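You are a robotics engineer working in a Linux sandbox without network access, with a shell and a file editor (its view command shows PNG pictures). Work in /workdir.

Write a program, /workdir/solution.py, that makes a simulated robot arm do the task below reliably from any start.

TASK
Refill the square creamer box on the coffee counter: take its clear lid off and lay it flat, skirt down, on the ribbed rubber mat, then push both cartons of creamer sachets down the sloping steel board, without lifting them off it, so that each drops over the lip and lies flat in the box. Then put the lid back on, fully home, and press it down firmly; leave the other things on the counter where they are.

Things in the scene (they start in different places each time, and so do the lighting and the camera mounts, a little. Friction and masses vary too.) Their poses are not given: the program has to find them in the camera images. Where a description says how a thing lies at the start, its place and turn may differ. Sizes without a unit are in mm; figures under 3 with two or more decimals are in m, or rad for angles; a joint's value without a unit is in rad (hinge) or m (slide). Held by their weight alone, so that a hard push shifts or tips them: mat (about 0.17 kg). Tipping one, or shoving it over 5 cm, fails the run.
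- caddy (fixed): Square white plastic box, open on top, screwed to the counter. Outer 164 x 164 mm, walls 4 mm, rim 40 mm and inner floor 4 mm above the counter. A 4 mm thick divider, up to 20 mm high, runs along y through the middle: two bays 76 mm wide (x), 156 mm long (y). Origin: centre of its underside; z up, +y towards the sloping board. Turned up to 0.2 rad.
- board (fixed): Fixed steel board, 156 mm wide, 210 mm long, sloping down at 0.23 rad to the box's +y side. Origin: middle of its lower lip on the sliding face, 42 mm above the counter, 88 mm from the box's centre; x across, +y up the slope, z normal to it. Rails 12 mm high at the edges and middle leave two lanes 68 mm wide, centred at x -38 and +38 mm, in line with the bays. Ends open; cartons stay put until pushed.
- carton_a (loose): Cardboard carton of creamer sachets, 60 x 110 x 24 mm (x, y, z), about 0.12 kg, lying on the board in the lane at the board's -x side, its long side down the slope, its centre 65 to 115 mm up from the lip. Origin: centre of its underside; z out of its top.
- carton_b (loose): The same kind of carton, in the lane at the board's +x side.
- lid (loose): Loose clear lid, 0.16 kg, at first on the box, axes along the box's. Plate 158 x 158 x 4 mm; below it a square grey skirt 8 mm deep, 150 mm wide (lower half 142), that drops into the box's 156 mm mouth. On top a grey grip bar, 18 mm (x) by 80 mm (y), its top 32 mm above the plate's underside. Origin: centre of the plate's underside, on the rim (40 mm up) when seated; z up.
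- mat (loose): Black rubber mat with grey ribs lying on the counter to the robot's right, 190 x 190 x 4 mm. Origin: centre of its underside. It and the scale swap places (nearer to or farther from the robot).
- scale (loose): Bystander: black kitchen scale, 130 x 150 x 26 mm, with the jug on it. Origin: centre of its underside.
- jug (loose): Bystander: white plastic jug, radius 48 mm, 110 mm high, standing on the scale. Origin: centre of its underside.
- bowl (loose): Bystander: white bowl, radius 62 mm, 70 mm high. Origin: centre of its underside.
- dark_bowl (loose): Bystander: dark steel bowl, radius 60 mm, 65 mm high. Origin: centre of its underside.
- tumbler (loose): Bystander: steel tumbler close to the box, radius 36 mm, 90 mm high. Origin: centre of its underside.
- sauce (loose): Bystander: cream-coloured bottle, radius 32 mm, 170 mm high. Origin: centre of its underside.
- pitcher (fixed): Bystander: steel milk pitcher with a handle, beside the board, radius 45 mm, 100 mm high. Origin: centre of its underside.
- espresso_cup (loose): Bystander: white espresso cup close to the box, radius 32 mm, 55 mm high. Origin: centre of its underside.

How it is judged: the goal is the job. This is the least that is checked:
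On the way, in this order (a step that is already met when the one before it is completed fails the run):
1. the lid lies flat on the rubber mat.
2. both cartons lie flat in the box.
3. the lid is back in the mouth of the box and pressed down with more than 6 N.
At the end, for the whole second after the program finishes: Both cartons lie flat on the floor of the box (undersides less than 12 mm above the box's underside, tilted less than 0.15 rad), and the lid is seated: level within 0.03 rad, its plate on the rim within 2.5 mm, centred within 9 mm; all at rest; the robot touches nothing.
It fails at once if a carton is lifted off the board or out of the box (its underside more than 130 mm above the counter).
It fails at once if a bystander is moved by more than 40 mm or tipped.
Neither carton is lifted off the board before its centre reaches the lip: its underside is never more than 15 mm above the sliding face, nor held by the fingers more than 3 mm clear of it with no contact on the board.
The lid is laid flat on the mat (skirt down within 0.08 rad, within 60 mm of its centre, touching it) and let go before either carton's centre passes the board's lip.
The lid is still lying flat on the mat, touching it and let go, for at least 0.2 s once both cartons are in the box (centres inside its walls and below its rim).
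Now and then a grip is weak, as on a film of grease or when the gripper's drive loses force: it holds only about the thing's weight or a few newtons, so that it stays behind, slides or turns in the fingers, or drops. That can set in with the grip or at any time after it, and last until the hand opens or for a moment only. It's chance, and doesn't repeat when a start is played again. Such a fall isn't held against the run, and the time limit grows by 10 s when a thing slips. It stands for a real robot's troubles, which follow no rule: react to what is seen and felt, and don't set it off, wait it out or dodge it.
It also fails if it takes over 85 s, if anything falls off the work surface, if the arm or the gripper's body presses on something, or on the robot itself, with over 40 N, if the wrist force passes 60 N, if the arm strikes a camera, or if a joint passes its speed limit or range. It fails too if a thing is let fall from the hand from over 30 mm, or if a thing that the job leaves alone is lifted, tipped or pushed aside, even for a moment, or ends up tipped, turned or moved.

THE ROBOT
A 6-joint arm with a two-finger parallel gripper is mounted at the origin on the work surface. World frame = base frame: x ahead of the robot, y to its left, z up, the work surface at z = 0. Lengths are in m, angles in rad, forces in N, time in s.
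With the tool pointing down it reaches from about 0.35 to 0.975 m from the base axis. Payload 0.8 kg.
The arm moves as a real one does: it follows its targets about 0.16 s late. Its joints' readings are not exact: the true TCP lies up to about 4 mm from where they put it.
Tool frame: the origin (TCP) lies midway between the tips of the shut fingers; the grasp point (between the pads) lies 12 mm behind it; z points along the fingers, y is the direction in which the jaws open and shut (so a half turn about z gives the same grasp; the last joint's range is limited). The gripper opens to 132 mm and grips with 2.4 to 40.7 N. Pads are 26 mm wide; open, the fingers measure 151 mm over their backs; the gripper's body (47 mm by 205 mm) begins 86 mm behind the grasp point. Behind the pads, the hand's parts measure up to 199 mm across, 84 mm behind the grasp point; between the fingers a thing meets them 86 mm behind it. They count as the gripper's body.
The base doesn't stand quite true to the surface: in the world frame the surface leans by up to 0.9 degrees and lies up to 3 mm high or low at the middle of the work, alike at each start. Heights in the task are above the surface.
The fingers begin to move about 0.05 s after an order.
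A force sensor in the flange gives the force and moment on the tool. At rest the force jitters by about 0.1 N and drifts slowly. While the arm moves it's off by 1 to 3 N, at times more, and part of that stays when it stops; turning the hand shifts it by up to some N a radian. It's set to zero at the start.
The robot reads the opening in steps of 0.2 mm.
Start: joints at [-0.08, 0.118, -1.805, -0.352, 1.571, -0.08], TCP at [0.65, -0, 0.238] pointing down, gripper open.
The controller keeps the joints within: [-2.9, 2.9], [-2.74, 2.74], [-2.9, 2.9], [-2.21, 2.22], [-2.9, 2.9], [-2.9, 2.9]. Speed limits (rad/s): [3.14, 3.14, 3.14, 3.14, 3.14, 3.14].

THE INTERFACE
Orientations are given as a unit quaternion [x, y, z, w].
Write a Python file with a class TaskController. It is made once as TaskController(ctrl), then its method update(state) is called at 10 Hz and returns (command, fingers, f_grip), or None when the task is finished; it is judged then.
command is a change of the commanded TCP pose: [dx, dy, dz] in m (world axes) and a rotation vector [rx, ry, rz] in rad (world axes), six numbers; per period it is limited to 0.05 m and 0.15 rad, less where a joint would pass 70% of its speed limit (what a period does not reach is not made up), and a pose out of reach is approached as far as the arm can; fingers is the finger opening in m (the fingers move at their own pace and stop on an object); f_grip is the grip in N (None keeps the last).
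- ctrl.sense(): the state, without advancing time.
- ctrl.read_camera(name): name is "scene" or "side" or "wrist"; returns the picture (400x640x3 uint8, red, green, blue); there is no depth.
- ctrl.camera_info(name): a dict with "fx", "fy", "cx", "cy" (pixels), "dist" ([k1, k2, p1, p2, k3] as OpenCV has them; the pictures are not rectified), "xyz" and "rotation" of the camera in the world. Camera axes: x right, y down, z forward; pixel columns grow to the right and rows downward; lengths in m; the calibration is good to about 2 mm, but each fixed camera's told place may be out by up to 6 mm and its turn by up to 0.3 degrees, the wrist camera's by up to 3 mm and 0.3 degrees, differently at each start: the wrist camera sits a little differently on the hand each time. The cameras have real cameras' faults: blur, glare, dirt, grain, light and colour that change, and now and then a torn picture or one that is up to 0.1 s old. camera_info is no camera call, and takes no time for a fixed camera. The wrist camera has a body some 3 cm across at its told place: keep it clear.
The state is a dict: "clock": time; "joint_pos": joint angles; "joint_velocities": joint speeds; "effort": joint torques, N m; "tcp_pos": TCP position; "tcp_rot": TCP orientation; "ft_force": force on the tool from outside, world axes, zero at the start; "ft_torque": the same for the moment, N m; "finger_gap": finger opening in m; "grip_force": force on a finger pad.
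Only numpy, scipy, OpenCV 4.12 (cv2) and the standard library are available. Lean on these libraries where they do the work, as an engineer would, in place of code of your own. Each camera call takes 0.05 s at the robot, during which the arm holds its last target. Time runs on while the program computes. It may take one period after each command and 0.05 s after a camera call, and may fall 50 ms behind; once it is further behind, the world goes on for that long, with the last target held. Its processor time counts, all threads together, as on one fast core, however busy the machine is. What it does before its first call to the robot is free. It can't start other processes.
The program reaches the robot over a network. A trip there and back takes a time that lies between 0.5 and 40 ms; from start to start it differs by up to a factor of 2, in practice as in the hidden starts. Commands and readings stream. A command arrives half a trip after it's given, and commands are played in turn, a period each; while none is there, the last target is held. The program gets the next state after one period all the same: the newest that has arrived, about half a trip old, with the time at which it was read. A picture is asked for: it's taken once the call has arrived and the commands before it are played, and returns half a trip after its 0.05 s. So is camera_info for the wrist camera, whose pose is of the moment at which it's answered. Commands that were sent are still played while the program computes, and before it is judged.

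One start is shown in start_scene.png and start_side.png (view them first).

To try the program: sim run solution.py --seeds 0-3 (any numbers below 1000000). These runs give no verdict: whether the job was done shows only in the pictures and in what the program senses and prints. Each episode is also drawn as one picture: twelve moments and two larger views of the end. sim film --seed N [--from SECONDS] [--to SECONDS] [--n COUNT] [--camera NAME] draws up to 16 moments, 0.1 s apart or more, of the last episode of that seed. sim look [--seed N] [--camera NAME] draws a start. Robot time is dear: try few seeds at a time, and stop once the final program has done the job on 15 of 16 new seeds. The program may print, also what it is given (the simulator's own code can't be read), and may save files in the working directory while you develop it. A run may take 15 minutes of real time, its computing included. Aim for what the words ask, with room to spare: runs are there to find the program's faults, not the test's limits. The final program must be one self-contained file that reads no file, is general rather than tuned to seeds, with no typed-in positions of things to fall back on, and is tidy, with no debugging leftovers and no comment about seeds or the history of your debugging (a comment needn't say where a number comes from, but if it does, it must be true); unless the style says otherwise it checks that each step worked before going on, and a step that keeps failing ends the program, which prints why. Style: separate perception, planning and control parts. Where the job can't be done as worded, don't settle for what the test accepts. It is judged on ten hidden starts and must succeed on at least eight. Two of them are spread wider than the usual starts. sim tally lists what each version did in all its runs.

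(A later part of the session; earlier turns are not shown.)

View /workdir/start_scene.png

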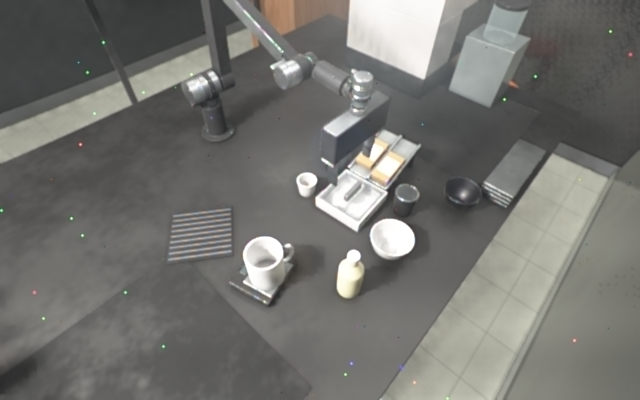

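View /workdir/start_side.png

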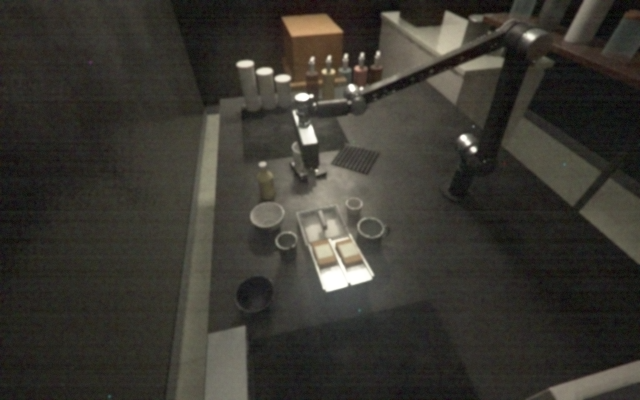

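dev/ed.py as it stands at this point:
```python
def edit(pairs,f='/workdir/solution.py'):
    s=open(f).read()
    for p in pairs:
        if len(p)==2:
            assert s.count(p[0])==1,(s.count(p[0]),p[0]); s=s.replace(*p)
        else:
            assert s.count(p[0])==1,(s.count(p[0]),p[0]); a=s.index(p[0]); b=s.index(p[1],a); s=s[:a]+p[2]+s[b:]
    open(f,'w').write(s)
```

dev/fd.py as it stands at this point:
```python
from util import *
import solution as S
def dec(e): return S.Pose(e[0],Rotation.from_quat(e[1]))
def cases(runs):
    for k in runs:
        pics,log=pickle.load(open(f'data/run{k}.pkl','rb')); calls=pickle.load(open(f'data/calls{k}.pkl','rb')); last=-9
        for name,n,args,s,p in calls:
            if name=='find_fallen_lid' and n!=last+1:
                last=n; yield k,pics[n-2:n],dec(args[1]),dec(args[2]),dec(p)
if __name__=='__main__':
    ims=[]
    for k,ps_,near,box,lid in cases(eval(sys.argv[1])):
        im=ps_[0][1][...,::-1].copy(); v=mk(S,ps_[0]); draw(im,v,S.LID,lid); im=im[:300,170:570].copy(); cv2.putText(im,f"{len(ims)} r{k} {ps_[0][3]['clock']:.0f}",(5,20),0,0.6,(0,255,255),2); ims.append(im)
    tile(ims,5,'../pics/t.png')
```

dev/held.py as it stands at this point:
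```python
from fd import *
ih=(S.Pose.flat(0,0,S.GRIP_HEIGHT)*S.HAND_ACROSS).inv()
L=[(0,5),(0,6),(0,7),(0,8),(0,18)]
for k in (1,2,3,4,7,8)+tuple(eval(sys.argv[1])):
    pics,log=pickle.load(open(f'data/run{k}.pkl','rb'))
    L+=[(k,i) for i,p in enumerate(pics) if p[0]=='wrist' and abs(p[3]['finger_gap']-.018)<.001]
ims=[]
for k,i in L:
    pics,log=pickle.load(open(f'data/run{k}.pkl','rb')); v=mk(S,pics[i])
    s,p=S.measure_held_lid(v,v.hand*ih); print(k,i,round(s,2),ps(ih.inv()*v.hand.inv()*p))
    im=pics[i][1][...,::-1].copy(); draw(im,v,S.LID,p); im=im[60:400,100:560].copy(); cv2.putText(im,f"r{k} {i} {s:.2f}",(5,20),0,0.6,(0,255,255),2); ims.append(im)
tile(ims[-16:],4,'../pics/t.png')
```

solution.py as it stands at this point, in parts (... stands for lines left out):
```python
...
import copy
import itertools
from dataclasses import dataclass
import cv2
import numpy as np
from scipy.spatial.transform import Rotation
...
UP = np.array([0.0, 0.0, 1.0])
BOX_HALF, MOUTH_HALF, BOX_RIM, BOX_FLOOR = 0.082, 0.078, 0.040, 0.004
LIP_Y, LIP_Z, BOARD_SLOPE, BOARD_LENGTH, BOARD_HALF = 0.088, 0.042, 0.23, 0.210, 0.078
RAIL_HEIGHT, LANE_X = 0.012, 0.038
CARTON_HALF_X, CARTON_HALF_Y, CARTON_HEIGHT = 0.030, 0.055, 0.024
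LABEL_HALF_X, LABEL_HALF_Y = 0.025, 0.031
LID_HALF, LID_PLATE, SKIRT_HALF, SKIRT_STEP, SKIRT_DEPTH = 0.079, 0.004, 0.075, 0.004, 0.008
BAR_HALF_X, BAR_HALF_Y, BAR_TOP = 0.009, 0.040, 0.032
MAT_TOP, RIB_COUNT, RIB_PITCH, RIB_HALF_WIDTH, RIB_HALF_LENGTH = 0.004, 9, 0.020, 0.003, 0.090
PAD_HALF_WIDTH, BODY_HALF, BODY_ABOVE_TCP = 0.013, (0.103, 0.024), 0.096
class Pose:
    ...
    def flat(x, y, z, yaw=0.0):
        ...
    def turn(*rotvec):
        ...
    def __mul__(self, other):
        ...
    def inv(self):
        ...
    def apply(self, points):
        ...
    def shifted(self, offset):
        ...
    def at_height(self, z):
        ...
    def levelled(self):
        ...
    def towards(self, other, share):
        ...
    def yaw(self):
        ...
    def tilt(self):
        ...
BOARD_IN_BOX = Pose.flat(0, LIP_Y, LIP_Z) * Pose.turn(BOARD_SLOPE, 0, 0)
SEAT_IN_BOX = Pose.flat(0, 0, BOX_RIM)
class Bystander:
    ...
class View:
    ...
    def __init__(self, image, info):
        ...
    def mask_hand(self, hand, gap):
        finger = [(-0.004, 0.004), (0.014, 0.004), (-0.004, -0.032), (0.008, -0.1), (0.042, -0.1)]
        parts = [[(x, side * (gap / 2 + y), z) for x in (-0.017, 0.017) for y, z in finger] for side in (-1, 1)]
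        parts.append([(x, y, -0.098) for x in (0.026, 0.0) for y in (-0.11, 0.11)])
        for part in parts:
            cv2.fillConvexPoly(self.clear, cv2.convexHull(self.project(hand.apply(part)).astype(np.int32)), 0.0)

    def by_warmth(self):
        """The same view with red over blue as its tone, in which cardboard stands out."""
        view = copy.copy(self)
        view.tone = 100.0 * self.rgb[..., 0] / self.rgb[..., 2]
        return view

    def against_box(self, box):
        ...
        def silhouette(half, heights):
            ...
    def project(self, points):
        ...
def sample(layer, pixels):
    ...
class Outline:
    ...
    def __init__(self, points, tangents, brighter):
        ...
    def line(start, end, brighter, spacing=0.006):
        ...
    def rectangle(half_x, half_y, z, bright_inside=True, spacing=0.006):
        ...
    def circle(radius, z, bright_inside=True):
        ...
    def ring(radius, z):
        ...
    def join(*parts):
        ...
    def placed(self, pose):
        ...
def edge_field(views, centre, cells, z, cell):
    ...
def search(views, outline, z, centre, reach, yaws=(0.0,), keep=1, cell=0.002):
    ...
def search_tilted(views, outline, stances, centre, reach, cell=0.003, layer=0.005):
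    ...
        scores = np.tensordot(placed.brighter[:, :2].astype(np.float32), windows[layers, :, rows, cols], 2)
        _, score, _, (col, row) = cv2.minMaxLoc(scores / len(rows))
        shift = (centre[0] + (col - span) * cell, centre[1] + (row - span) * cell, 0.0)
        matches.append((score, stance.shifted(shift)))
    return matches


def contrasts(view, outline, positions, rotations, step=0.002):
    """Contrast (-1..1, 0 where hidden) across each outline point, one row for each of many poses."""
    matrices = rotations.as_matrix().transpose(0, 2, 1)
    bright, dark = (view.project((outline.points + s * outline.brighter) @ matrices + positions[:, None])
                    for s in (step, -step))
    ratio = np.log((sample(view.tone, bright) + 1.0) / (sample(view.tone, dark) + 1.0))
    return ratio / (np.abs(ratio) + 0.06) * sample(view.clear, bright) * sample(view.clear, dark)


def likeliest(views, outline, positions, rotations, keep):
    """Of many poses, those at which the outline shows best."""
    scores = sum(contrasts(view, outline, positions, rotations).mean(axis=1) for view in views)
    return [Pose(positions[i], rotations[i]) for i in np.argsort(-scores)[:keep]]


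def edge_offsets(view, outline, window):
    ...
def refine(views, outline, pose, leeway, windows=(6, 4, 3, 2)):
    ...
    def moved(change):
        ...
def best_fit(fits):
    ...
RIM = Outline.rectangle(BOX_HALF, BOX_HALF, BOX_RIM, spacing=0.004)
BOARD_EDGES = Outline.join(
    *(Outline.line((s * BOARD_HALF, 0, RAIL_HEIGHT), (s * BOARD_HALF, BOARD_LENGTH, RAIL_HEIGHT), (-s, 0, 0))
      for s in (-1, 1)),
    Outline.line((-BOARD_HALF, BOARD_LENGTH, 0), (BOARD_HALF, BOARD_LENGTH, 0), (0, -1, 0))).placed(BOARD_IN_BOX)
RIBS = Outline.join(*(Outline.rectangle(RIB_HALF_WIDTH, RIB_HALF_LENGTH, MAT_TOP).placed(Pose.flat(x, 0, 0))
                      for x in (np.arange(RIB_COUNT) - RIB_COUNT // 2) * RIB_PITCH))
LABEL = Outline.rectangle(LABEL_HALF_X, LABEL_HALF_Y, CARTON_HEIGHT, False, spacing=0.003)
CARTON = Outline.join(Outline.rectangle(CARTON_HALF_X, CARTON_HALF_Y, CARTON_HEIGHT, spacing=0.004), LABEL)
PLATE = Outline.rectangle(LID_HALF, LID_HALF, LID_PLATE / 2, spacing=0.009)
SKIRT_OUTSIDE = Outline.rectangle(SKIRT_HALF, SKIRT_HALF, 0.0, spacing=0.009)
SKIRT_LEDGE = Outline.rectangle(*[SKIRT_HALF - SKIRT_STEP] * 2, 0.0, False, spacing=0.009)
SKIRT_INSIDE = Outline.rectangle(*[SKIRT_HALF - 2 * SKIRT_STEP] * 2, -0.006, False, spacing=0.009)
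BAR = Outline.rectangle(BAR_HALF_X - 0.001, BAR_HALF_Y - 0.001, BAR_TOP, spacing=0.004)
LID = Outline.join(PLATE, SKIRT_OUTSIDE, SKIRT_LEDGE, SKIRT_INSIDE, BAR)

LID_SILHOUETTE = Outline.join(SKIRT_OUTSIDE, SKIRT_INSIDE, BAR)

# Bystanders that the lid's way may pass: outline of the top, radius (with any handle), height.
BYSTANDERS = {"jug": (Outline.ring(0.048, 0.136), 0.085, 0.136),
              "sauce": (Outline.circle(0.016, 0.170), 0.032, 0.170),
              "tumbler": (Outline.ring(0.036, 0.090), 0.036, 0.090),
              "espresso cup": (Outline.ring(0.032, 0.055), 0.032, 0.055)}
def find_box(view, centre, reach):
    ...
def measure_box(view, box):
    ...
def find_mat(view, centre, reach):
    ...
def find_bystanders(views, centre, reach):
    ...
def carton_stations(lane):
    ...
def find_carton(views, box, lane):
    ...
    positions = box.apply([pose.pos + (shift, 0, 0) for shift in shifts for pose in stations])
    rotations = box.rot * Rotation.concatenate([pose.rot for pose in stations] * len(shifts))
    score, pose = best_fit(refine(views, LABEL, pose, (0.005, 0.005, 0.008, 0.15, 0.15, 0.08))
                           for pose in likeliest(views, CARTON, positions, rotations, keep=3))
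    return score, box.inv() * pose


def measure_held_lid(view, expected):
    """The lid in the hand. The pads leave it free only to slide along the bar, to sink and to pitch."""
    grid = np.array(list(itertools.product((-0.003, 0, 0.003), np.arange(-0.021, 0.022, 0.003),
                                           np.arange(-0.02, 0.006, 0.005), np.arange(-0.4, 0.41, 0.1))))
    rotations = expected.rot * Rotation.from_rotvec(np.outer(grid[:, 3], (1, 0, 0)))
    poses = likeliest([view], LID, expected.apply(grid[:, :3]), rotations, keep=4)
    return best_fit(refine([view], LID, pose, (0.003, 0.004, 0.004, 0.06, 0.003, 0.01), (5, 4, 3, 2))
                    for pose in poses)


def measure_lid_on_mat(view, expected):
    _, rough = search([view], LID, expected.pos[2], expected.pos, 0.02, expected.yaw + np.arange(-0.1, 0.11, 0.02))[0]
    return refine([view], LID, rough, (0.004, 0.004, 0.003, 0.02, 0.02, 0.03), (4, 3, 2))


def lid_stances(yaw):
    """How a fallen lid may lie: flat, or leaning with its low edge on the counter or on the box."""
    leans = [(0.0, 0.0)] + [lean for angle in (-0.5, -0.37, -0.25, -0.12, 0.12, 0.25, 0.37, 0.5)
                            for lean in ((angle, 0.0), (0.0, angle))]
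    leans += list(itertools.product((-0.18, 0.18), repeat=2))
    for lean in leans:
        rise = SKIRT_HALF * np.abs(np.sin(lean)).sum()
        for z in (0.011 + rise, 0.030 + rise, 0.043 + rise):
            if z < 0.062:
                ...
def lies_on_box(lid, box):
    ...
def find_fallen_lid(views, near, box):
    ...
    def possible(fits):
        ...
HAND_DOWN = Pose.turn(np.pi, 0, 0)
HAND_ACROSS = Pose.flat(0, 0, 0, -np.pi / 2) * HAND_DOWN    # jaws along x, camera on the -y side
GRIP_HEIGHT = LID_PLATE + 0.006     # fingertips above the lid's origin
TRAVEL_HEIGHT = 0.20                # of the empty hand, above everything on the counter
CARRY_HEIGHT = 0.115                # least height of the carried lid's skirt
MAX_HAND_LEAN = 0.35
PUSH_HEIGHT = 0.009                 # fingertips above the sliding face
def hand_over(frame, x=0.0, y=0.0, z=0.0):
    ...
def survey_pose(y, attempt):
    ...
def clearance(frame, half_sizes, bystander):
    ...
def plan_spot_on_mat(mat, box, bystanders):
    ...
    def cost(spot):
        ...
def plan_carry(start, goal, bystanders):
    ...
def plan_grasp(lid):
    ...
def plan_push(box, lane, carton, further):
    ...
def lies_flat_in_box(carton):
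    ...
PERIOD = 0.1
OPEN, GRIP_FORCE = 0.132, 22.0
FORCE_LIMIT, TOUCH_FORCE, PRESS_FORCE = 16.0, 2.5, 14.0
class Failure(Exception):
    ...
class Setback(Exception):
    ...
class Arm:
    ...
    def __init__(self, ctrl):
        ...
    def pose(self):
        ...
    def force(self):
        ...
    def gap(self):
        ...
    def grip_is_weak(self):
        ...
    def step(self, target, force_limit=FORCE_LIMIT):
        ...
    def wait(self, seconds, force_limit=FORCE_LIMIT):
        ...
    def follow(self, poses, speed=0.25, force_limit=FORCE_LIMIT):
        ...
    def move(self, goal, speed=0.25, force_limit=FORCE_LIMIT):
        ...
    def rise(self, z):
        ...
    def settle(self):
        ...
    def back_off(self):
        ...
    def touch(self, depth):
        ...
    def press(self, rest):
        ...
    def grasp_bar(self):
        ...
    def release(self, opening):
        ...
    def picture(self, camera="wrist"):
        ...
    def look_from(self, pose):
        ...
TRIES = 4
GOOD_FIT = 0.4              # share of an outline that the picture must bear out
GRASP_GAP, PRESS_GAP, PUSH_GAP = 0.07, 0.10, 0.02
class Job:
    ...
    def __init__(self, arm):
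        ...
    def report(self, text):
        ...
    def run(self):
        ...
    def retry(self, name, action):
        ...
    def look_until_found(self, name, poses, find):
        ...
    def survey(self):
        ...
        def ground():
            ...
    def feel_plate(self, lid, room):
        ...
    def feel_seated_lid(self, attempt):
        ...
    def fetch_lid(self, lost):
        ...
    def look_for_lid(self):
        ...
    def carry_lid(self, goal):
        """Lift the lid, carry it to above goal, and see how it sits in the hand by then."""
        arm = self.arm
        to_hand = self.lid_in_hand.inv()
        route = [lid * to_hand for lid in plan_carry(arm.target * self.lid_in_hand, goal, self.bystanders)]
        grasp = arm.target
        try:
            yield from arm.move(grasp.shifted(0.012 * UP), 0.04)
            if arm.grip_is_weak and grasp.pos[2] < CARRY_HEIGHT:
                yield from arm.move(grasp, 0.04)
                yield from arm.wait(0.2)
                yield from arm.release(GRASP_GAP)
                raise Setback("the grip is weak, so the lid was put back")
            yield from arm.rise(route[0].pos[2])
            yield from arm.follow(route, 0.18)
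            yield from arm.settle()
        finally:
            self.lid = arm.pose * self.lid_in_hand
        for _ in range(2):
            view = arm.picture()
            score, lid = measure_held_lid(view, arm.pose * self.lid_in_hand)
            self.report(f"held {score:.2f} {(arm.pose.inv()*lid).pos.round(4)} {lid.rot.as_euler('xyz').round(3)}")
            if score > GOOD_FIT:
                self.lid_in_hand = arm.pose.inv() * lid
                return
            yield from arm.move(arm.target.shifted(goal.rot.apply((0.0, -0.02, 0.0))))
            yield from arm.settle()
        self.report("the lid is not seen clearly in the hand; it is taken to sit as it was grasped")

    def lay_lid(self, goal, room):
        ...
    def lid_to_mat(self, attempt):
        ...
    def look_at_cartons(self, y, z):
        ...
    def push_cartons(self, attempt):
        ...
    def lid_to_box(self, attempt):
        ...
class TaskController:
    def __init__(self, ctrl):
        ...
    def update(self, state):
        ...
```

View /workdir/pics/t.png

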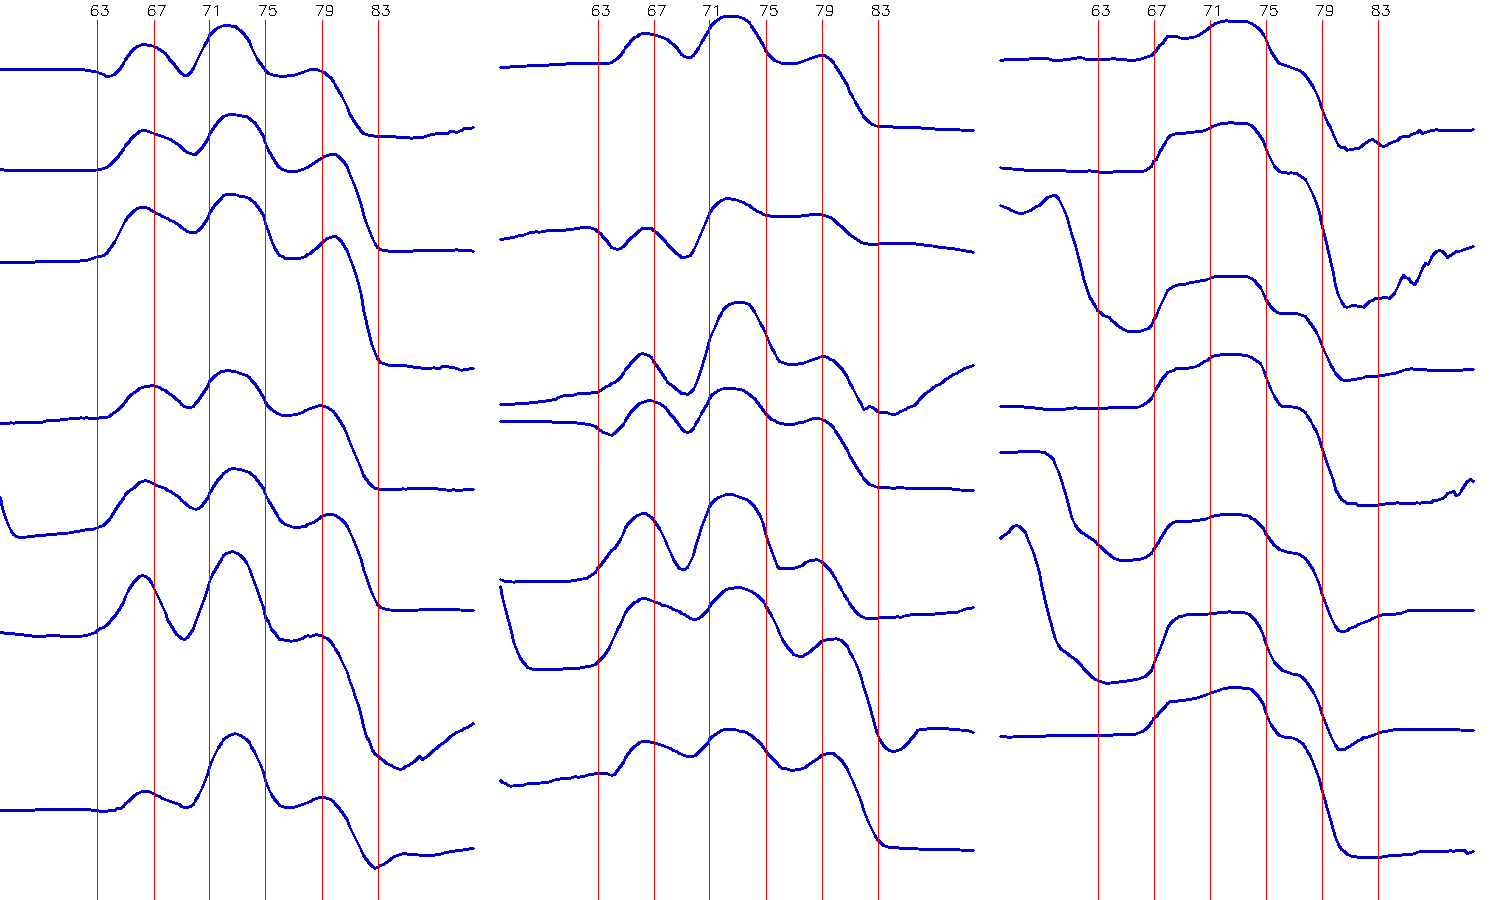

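```bash
cd /workdir/dev; python3 - <<'E'
from ed import edit
edit([
('PLATE = Outline.rectangle(','BAR = Outline','''PLATE = Outline.rectangle(LID_HALF, LID_HALF, LID_PLATE, spacing=0.009)
SKIRT_OUTSIDE = Outline.rectangle(SKIRT_HALF, SKIRT_HALF, 0.0, spacing=0.009)
SKIRT_LEDGE = Outline.join(Outline.rectangle(*[SKIRT_HALF - SKIRT_STEP] * 2, 0.0, False, spacing=0.009),
                           Outline.rectangle(*[SKIRT_HALF - SKIRT_STEP] * 2, -0.006, spacing=0.009))
SKIRT_INSIDE = Outline.rectangle(*[SKIRT_HALF - 2 * SKIRT_STEP] * 2, -0.005, False, spacing=0.009)
'''),
('def contrasts(view, outline, positions, rotations, step=0.002):','def contrasts(view, outline, positions, rotations, step):'),
('def likeliest(views, outline, positions, rotations, keep):','def likeliest(views, outline, positions, rotations, keep=1, step=0.002):'),
('contrasts(view, outline, positions, rotations).mean','contrasts(view, outline, positions, rotations, step).mean'),
('def measure_held_lid','def measure_lid_on_mat','''def measure_held_lid(view, expected):
    """The lid in the hand. The pads leave it free only to slide along the bar, to sink and to pitch.

    The skirt's steps look alike, so a fine search comes between the rough one and the fit.
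    """
    def around(pose, *ranges):
        grid = np.array(list(itertools.product(*ranges)))
        return pose.apply(grid[:, :3]), pose.rot * Rotation.from_rotvec(np.outer(grid[:, 3], (1, 0, 0)))

    wide = around(expected, (-0.002, 0.002), np.linspace(-0.02, 0.02, 11), np.linspace(-0.02, 0.005, 6),
                  np.linspace(-0.4, 0.4, 9))
    rough, = likeliest([view], Outline.join(PLATE, SKIRT_INSIDE, BAR), *wide, step=0.004)
    narrow = around(rough, np.linspace(-0.0045, 0.0045, 7), np.linspace(-0.006, 0.006, 9),
                    np.linspace(-0.009, 0.009, 7), np.linspace(-0.08, 0.08, 5))
    return best_fit(refine([view], LID, pose, (0.002, 0.002, 0.003, 0.04, 0.003, 0.01), (3, 3, 2))
                    for pose in likeliest([view], LID, *narrow, keep=4, step=0.0012))


'''),
])
E
python3 held.py []; cat > held2.py <<'E'
from fd import *
import time
# robustness: perturb the expectation as if the lid had slid / pitched
ih=(S.Pose.flat(0,0,S.GRIP_HEIGHT)*S.HAND_ACROSS).inv(); rng=np.random.default_rng(0)
for k,i in [(0,6),(0,7),(1,5),(1,9),(2,5),(2,9),(3,5),(4,5),(4,11),(7,5),(8,5)]:
    pics,log=pickle.load(open(f'data/run{k}.pkl','rb')); v=mk(S,pics[i]); s,p0=S.measure_held_lid(v,v.hand*ih); out=[]
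    for j in range(8):
        d=S.Pose.flat(rng.uniform(-.003,.003),rng.uniform(-.012,.012),rng.uniform(-.018,.004))*S.Pose.turn(rng.uniform(-.3,.3),0,0)
        t=time.process_time(); s,p=S.measure_held_lid(v,p0*d.inv()); t=time.process_time()-t; out.append(np.abs(p.pos-p0.pos)[:2].max()*1000)
    print(k,i,np.round(out,1),round(t,2))
E
OMP_NUM_THREADS=1 python3 held2.py
```

```text
0 5 0.22 [ 2.6 -9.3  1.8] [-0.207 -0.001 -0.003]
0 6 0.74 [-0.6 -0.8  3.9] [-0.005 -0.001 -0.002]
0 7 0.76 [-0.7 -0.7  4. ] [-0.005 -0.001 -0.002]
0 8 0.57 [-0.5 -0.7  3.6] [-0.009  0.001 -0.003]
0 18 0.56 [-0.8 -6.6  4.3] [-0.011  0.    -0.001]
1 5 0.71 [ 1.8 -0.5  2. ] [-0.01  -0.     0.001]
1 9 0.66 [1.9 0.9 2.9] [-0.011  0.001  0.001]
2 5 0.8 [-0.9  0.4  2. ] [-0.005  0.     0.001]
2 9 0.7 [-0.9  0.5  3.9] [-0.005  0.     0.001]
3 5 0.6 [ 2.7 -1.7  3.9] [-0.033  0.     0.001]
4 5 0.78 [-0.  -0.1  2.8] [-0.008  0.001  0.002]
4 11 0.63 [-0.1  0.   3.6] [-0.016  0.    -0.001]
7 5 0.63 [ 0.7 -0.7  1.4] [-0.003  0.     0.001]
8 5 0.63 [-0.3 -0.2 -0.3] [ 0.018  0.001 -0.001]
0 6 [0. 0. 0. 0. 0. 0. 0. 0.] 0.14
0 7 [0. 0. 0. 0. 0. 0. 0. 0.] 0.15
1 5 [0. 0. 0. 0. 0. 0. 0. 0.] 0.14
1 9 [0. 0. 0. 0. 0. 0. 0. 0.] 0.13
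2 5 [0. 0. 0. 0. 0. 0. 0. 0.] 0.14
2 9 [0. 0. 0. 0. 0. 0. 0. 0.] 0.13
3 5 [3.2 3.2 3.2 6.2 3.2 0.  0.  3.2] 0.16
4 5 [0. 0. 0. 0. 0. 0. 0. 0.] 0.13
4 11 [0. 0. 0. 0. 0. 0. 0. 0.] 0.13
7 5 [0. 0. 0. 0. 0. 0. 0. 0.] 0.14
8 5 [0. 0. 0. 0. 0. 0. 0. 0.] 0.13
```

```bash
cd /workdir/dev; cat > z.py <<'E'
from fd import *
ih=(S.Pose.flat(0,0,S.GRIP_HEIGHT)*S.HAND_ACROSS).inv(); ims=[]
for k,i in [(3,5),(8,5)]:
    pics,log=pickle.load(open(f'data/run{k}.pkl','rb')); v=mk(S,pics[i])
    for x,z in ((0,.003),(0.003,.003),(-.003,.003),(0,0),(0,-.003),(0,.006)):
        s,p=S.refine([v],S.LID,v.hand*ih*S.Pose.flat(x,-.001,z),(0.002, 0.002, 0.003, 0.04, 0.003, 0.01),(3,3,2)); print(k,round(s,2),ps(ih.inv()*v.hand.inv()*p))
    s,p=S.measure_held_lid(v,v.hand*ih)
    im=cv2.resize(pics[i][1][...,::-1],None,fx=4,fy=4,interpolation=cv2.INTER_CUBIC); draw(im,v,S.LID,p,k=4); ims.append(im[350:1100,550:2050])
tile(ims,1,'../pics/t.png')
E
python3 z.py
```

View /workdir/pics/t.png

```text
3 0.6 [ 2.7 -1.6  3.9] [-0.029 -0.     0.001]
3 0.6 [ 2.7 -1.7  4. ] [-0.029  0.     0.001]
3 0.58 [-3.5 -1.6  3.7] [-0.025  0.     0.001]
3 0.58 [-0.4 -1.3 -3.3] [-0.013  0.    -0.   ]
3 0.58 [-0.4 -1.3 -3.4] [-0.012  0.    -0.   ]
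3 0.41 [ 0.3 -1.8  9.9] [0.008 0.001 0.003]
8 0.6 [-0.2 -0.3 -0.6] [-0.005  0.001  0.   ]
8 0.62 [ 2.8 -0.6  7.1] [0. 0. 0.]
8 0.58 [-3.4 -0.6  6.8] [ 0.008  0.    -0.   ]
8 0.62 [-0.3 -0.3 -0.4] [ 0.015  0.001 -0.001]
8 0.63 [-0.3 -0.3 -0.4] [ 0.015  0.001 -0.001]
8 0.54 [ 1.6 -0.5  4.2] [ 0.005 -0.    -0.   ]
```

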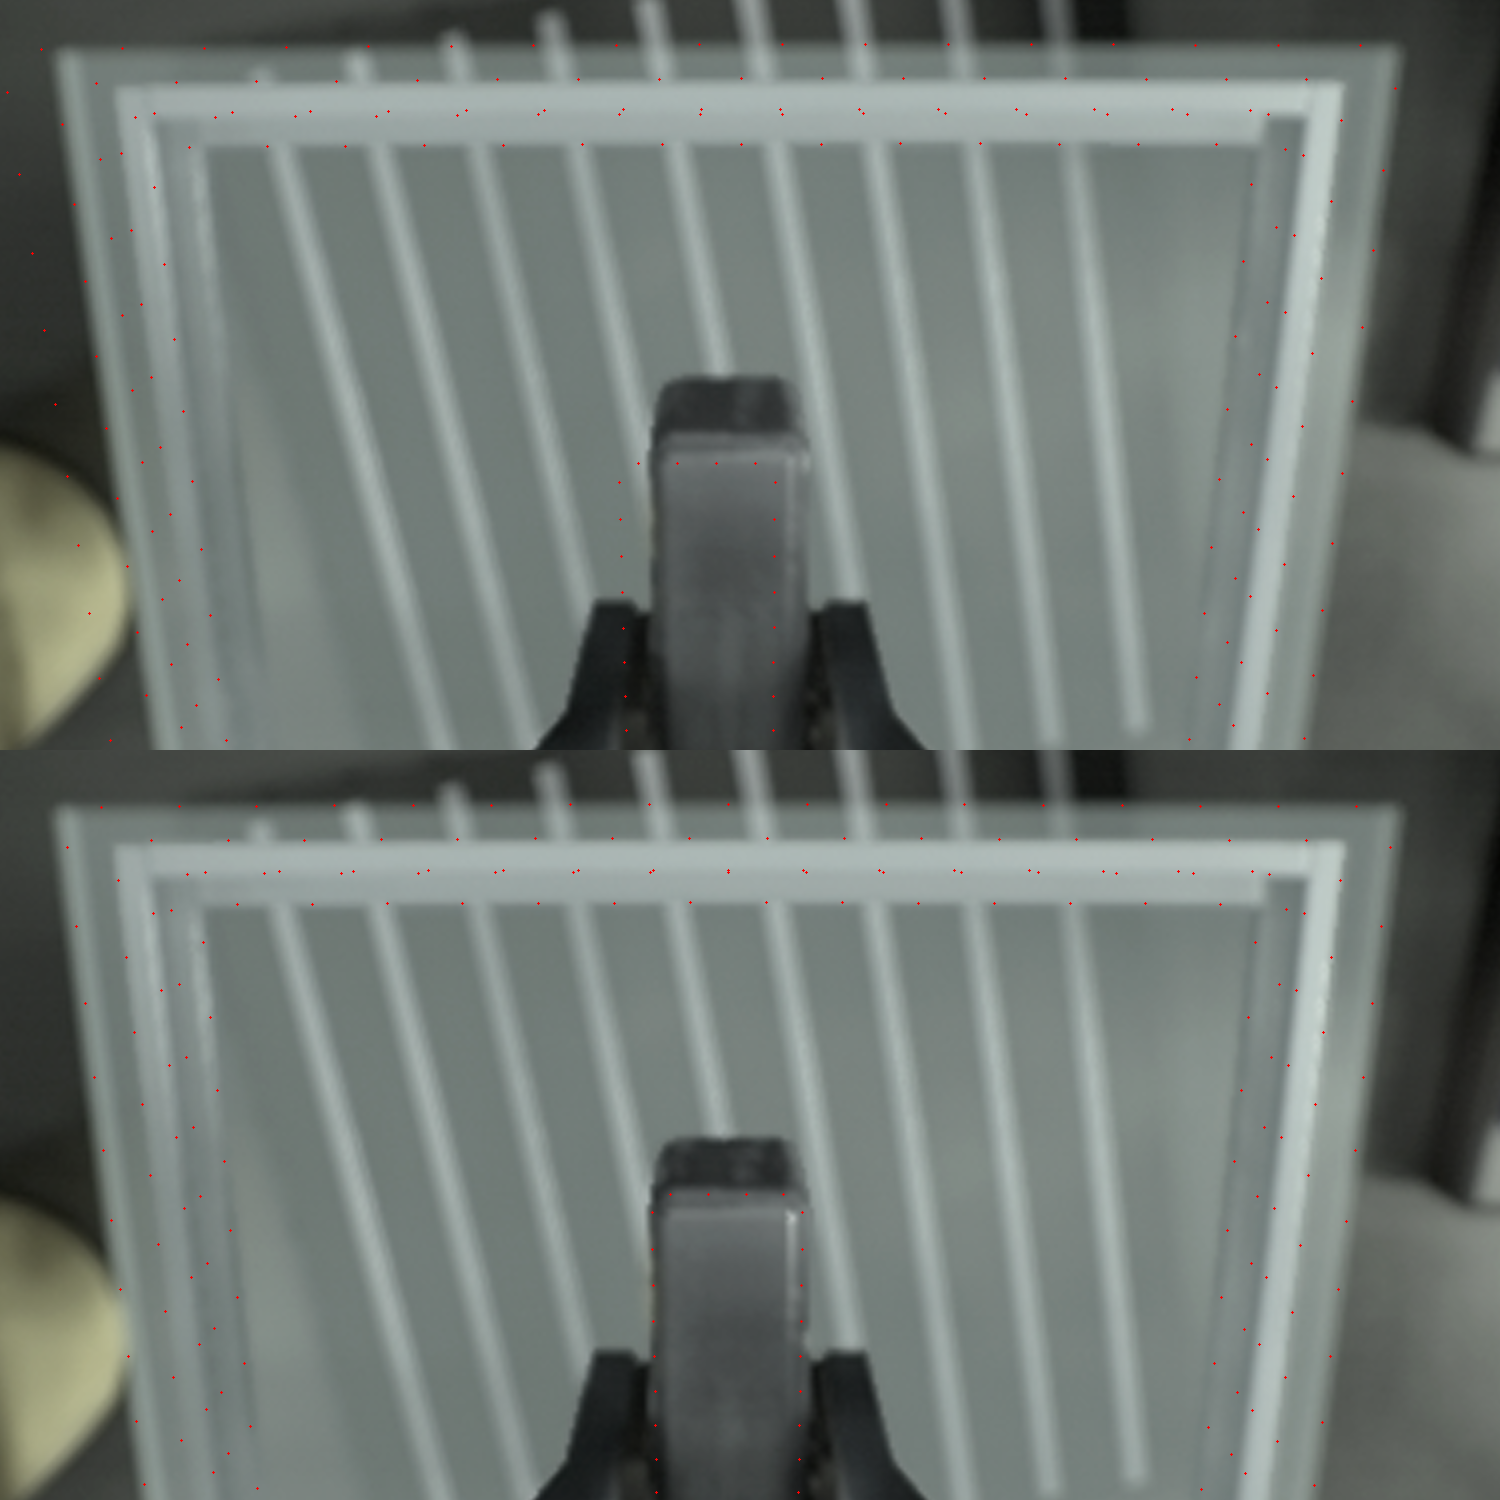

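```bash
cd /workdir/dev; python3 - <<'E'
from ed import edit
edit([
('LID_SILHOUETTE = ','''FINGER_BACKS = Outline.join(*(Outline.line((0.011, s * 0.017, -0.001), (0.012, s * 0.0185, -0.027), (0, s, 0), 0.001)
                              for s in (-1, 1)))    # in the hand's frame, with the bar between the pads
LID_SILHOUETTE = '''),
('def measure_held_lid','def measure_lid_on_mat','''def measure_held_lid(view, hand, lid_in_hand):
    """The held lid, in the hand's frame. The pads leave it free only to slide along the bar, to sink and to pitch.

    The skirt's steps look alike, so its place across the bar is taken from the fingers, and the search is fine.
    """
    def around(pose, *ranges):
        grid = np.array(list(itertools.product(*ranges)))
        return pose.apply(grid[:, :3]), pose.rot * Rotation.from_rotvec(np.outer(grid[:, 3], (1, 0, 0)))

    fingers, = likeliest([view], FINGER_BACKS, *around(hand, [0], np.linspace(-0.006, 0.006, 25), [0], [0]))
    _, fingers = refine([view], FINGER_BACKS, fingers, (0, 0.002, 0, 0, 0, 0), (4, 3))
    expected = fingers * Pose(lid_in_hand.pos * (1, 0, 1), lid_in_hand.rot)
    wide = around(expected, [0], np.linspace(-0.021, 0.021, 15), np.linspace(-0.02, 0.008, 8),
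                  np.linspace(-0.4, 0.4, 11))
    rough, = likeliest([view], Outline.join(PLATE, SKIRT_OUTSIDE, SKIRT_INSIDE), *wide, step=0.003)
    narrow = around(rough, [0], np.linspace(-0.006, 0.006, 13), np.linspace(-0.009, 0.009, 10),
                    np.linspace(-0.09, 0.09, 7))
    score, lid = best_fit(refine([view], LID, pose, (0.0003, 0.002, 0.003, 0.04, 0.003, 0.01), (3, 3, 2))
                          for pose in likeliest([view], LID, *narrow, keep=4, step=0.0012))
    return score, hand.inv() * lid


'''),
('''            score, lid = measure_held_lid(view, arm.pose * self.lid_in_hand)
''','''                return''','''            score, lid_in_hand = measure_held_lid(view, arm.pose, self.lid_in_hand)
            self.report(f"held {score:.2f} {lid_in_hand.pos.round(4)} {(arm.pose*lid_in_hand).rot.as_euler('xyz').round(3)}")
            if score > GOOD_FIT:
                self.lid_in_hand = lid_in_hand
'''),
])
E
sed -i 's/s,p=S.measure_held_lid(v,v.hand\*ih);/s,p=S.measure_held_lid(v,v.hand,ih); p=v.hand*p;/; s/draw(im,v,S.LID,p);/draw(im,v,S.FINGER_BACKS,v.hand.shifted(v.hand.rot.apply((v.hand.inv()*p).pos*(0,1,0))),(0,255,0));/; s/im=im\[60:400,100:560\].copy()/im=cv2.resize(im[220:340,250:410],None,fx=3,fy=3)/' held.py; python3 held.py []
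sed -i 's/s,p0=S.measure_held_lid(v,v.hand\*ih)/s,p0=S.measure_held_lid(v,v.hand,ih)/; s/S.measure_held_lid(v,p0\*d.inv())/S.measure_held_lid(v,v.hand,p0*d.inv())/' held2.py; OMP_NUM_THREADS=1 python3 held2.py
```

View /workdir/pics/t.png

```text
0 5 0.35 [  5.5  -3.6 -10.9] [-0.008  0.002 -0.004]
0 6 0.47 [  5.6   0.  -10.9] [ 0.     0.002 -0.003]
0 7 0.5 [  5.6  -0.  -10.9] [ 0.004  0.001 -0.003]
0 8 0.32 [  5.8   0.2 -12.3] [-0.009  0.001 -0.003]
0 18 0.18 [  6.  -11.4  -2. ] [-0.348 -0.001 -0.002]
1 5 0.27 [  5.8  -6.4 -10.4] [-0.326 -0.    -0.001]
1 9 0.59 [ 5.2  0.4 11. ] [ 0.004  0.002 -0.001]
2 5 0.49 [  5.3   1.3 -13.2] [ 0.002  0.002 -0.001]
2 9 0.38 [  5.5   1.5 -11.6] [-0.001  0.002 -0.   ]
3 5 0.25 [ 6.3 -8.2  9.2] [-0.36   0.002  0.003]
4 5 0.56 [ 6.  -0.1  3.1] [-0.003  0.     0.002]
4 11 0.49 [6.  0.  3.8] [-0.008 -0.    -0.002]
7 5 0.4 [  6.3   0.  -12.5] [ 0.013 -0.     0.004]
8 5 0.48 [ 5.9 -0.3  0.5] [ 0.     0.001 -0.   ]
0 6 [0. 0. 0. 0. 0. 0. 0. 0.] 0.09
0 7 [0.  0.  0.  0.  0.1 0.  0.1 0. ] 0.09
1 5 [0.1 0.2 5.5 2.8 0.4 0.4 0.5 0.3] 0.09
1 9 [0.8 0.1 0.1 0.8 0.1 0.  2.2 2.1] 0.09
2 5 [0. 0. 0. 0. 0. 0. 0. 0.] 0.08
2 9 [0.  0.  0.  1.5 0.9 0.1 0.  0. ] 0.08
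3 5 [3.3 5.9 3.3 3.1 3.3 6.2 3.3 3.3] 0.08
4 5 [0. 0. 0. 0. 0. 0. 0. 0.] 0.09
4 11 [0. 0. 0. 0. 0. 0. 0. 0.] 0.09
7 5 [0. 0. 0. 0. 0. 0. 0. 0.] 0.09
8 5 [0.1 3.1 0.1 3.  0.7 3.1 2.6 8.9] 0.08
```

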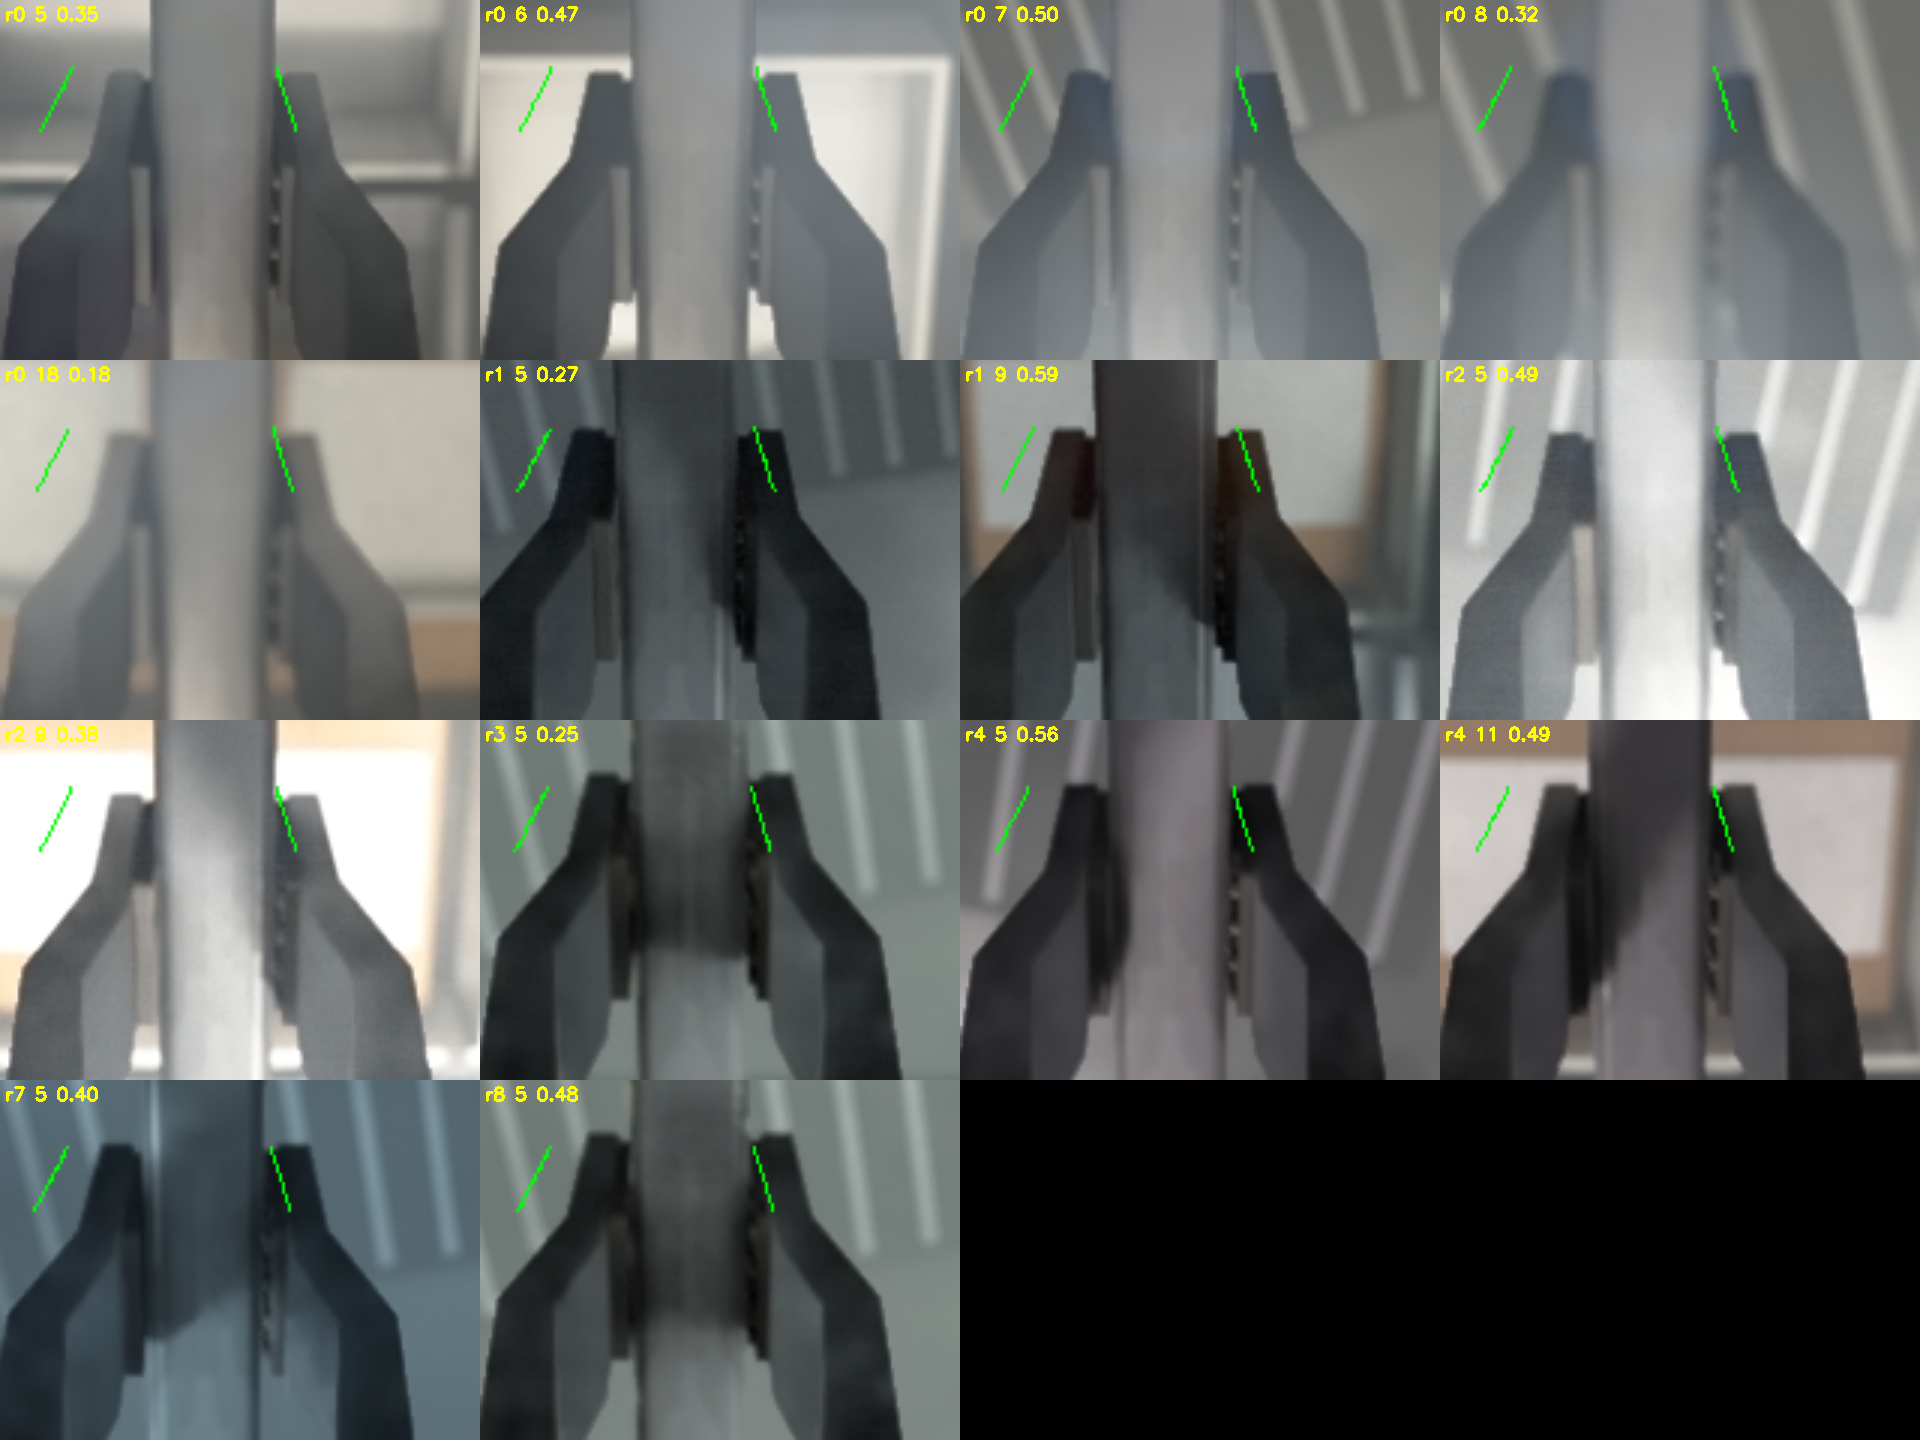

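```bash
cd /workdir/dev; python3 - <<'E'
from ed import edit
edit([
('(0.011, s * 0.017, -0.001), (0.012, s * 0.0185, -0.027)','(0.010, s * 0.0173, -0.001), (0.009, s * 0.0173, -0.027)'),
('''    def by_warmth''','''    def with_hand(self):
        """The same view with nothing masked."""
        view = copy.copy(self)
        view.clear = np.ones_like(self.clear)
        return view

    def by_warmth'''),
('''    fingers, = likeliest([view], FINGER''','''    whole = [view.with_hand()]
    fingers, = likeliest(whole, FINGER'''),
('refine([view], FINGER','refine(whole, FINGER'),
])
E
python3 held.py [];  OMP_NUM_THREADS=1 python3 held2.py
```

View /workdir/pics/t.png

```text
0 5 0.57 [-0.6 -4.5  3.8] [-0.005 -0.001 -0.002]
0 6 0.75 [-0.7 -0.7  3.9] [-0.005 -0.002 -0.002]
0 7 0.78 [-0.7 -0.7  3.9] [-0.006 -0.002 -0.002]
0 8 0.58 [-0.6 -0.7  3.6] [-0.011  0.    -0.002]
0 18 0.24 [-0.9 -8.2  7.9] [-0.192  0.     0.   ]
1 5 0.71 [ 1.8 -0.5  2.2] [-0.004 -0.001  0.001]
1 9 0.67 [1.9 0.9 2.9] [-0.011 -0.     0.001]
2 5 0.81 [-1.   0.4  2. ] [-0.005 -0.001  0.001]
2 9 0.7 [-1.   0.5  3.8] [-0.006 -0.001  0.002]
3 5 0.59 [-0.4 -1.3 -4. ] [-0.034  0.001  0.001]
4 5 0.8 [-0.1 -0.1  2.8] [-0.008 -0.     0.002]
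4 11 0.63 [-0.2  0.   3.5] [-0.016 -0.    -0.   ]
7 5 0.64 [ 0.6 -0.7  1.4] [-0.006 -0.001  0.001]
8 5 0.62 [-0.3 -0.3 -0.3] [ 0.018  0.001 -0.001]
0 6 [0. 0. 0. 0. 0. 0. 0. 0.] 0.09
0 7 [0. 0. 0. 0. 0. 0. 0. 0.] 0.08
1 5 [0. 0. 0. 0. 0. 0. 0. 0.] 0.08
1 9 [0. 0. 0. 0. 0. 0. 0. 0.] 0.08
2 5 [0. 0. 0. 0. 0. 0. 0. 0.] 0.09
2 9 [0. 0. 0. 0. 0. 0. 0. 0.] 0.08
3 5 [0. 0. 0. 0. 0. 0. 0. 0.] 0.08
4 5 [0. 0. 0. 0. 0. 0. 0. 0.] 0.08
4 11 [0. 0. 0. 0. 0. 0. 0. 0.] 0.09
7 5 [0. 0. 0. 0. 0. 0. 0. 0.] 0.08
8 5 [0. 0. 0. 0. 0. 0. 0. 0.] 0.07
```

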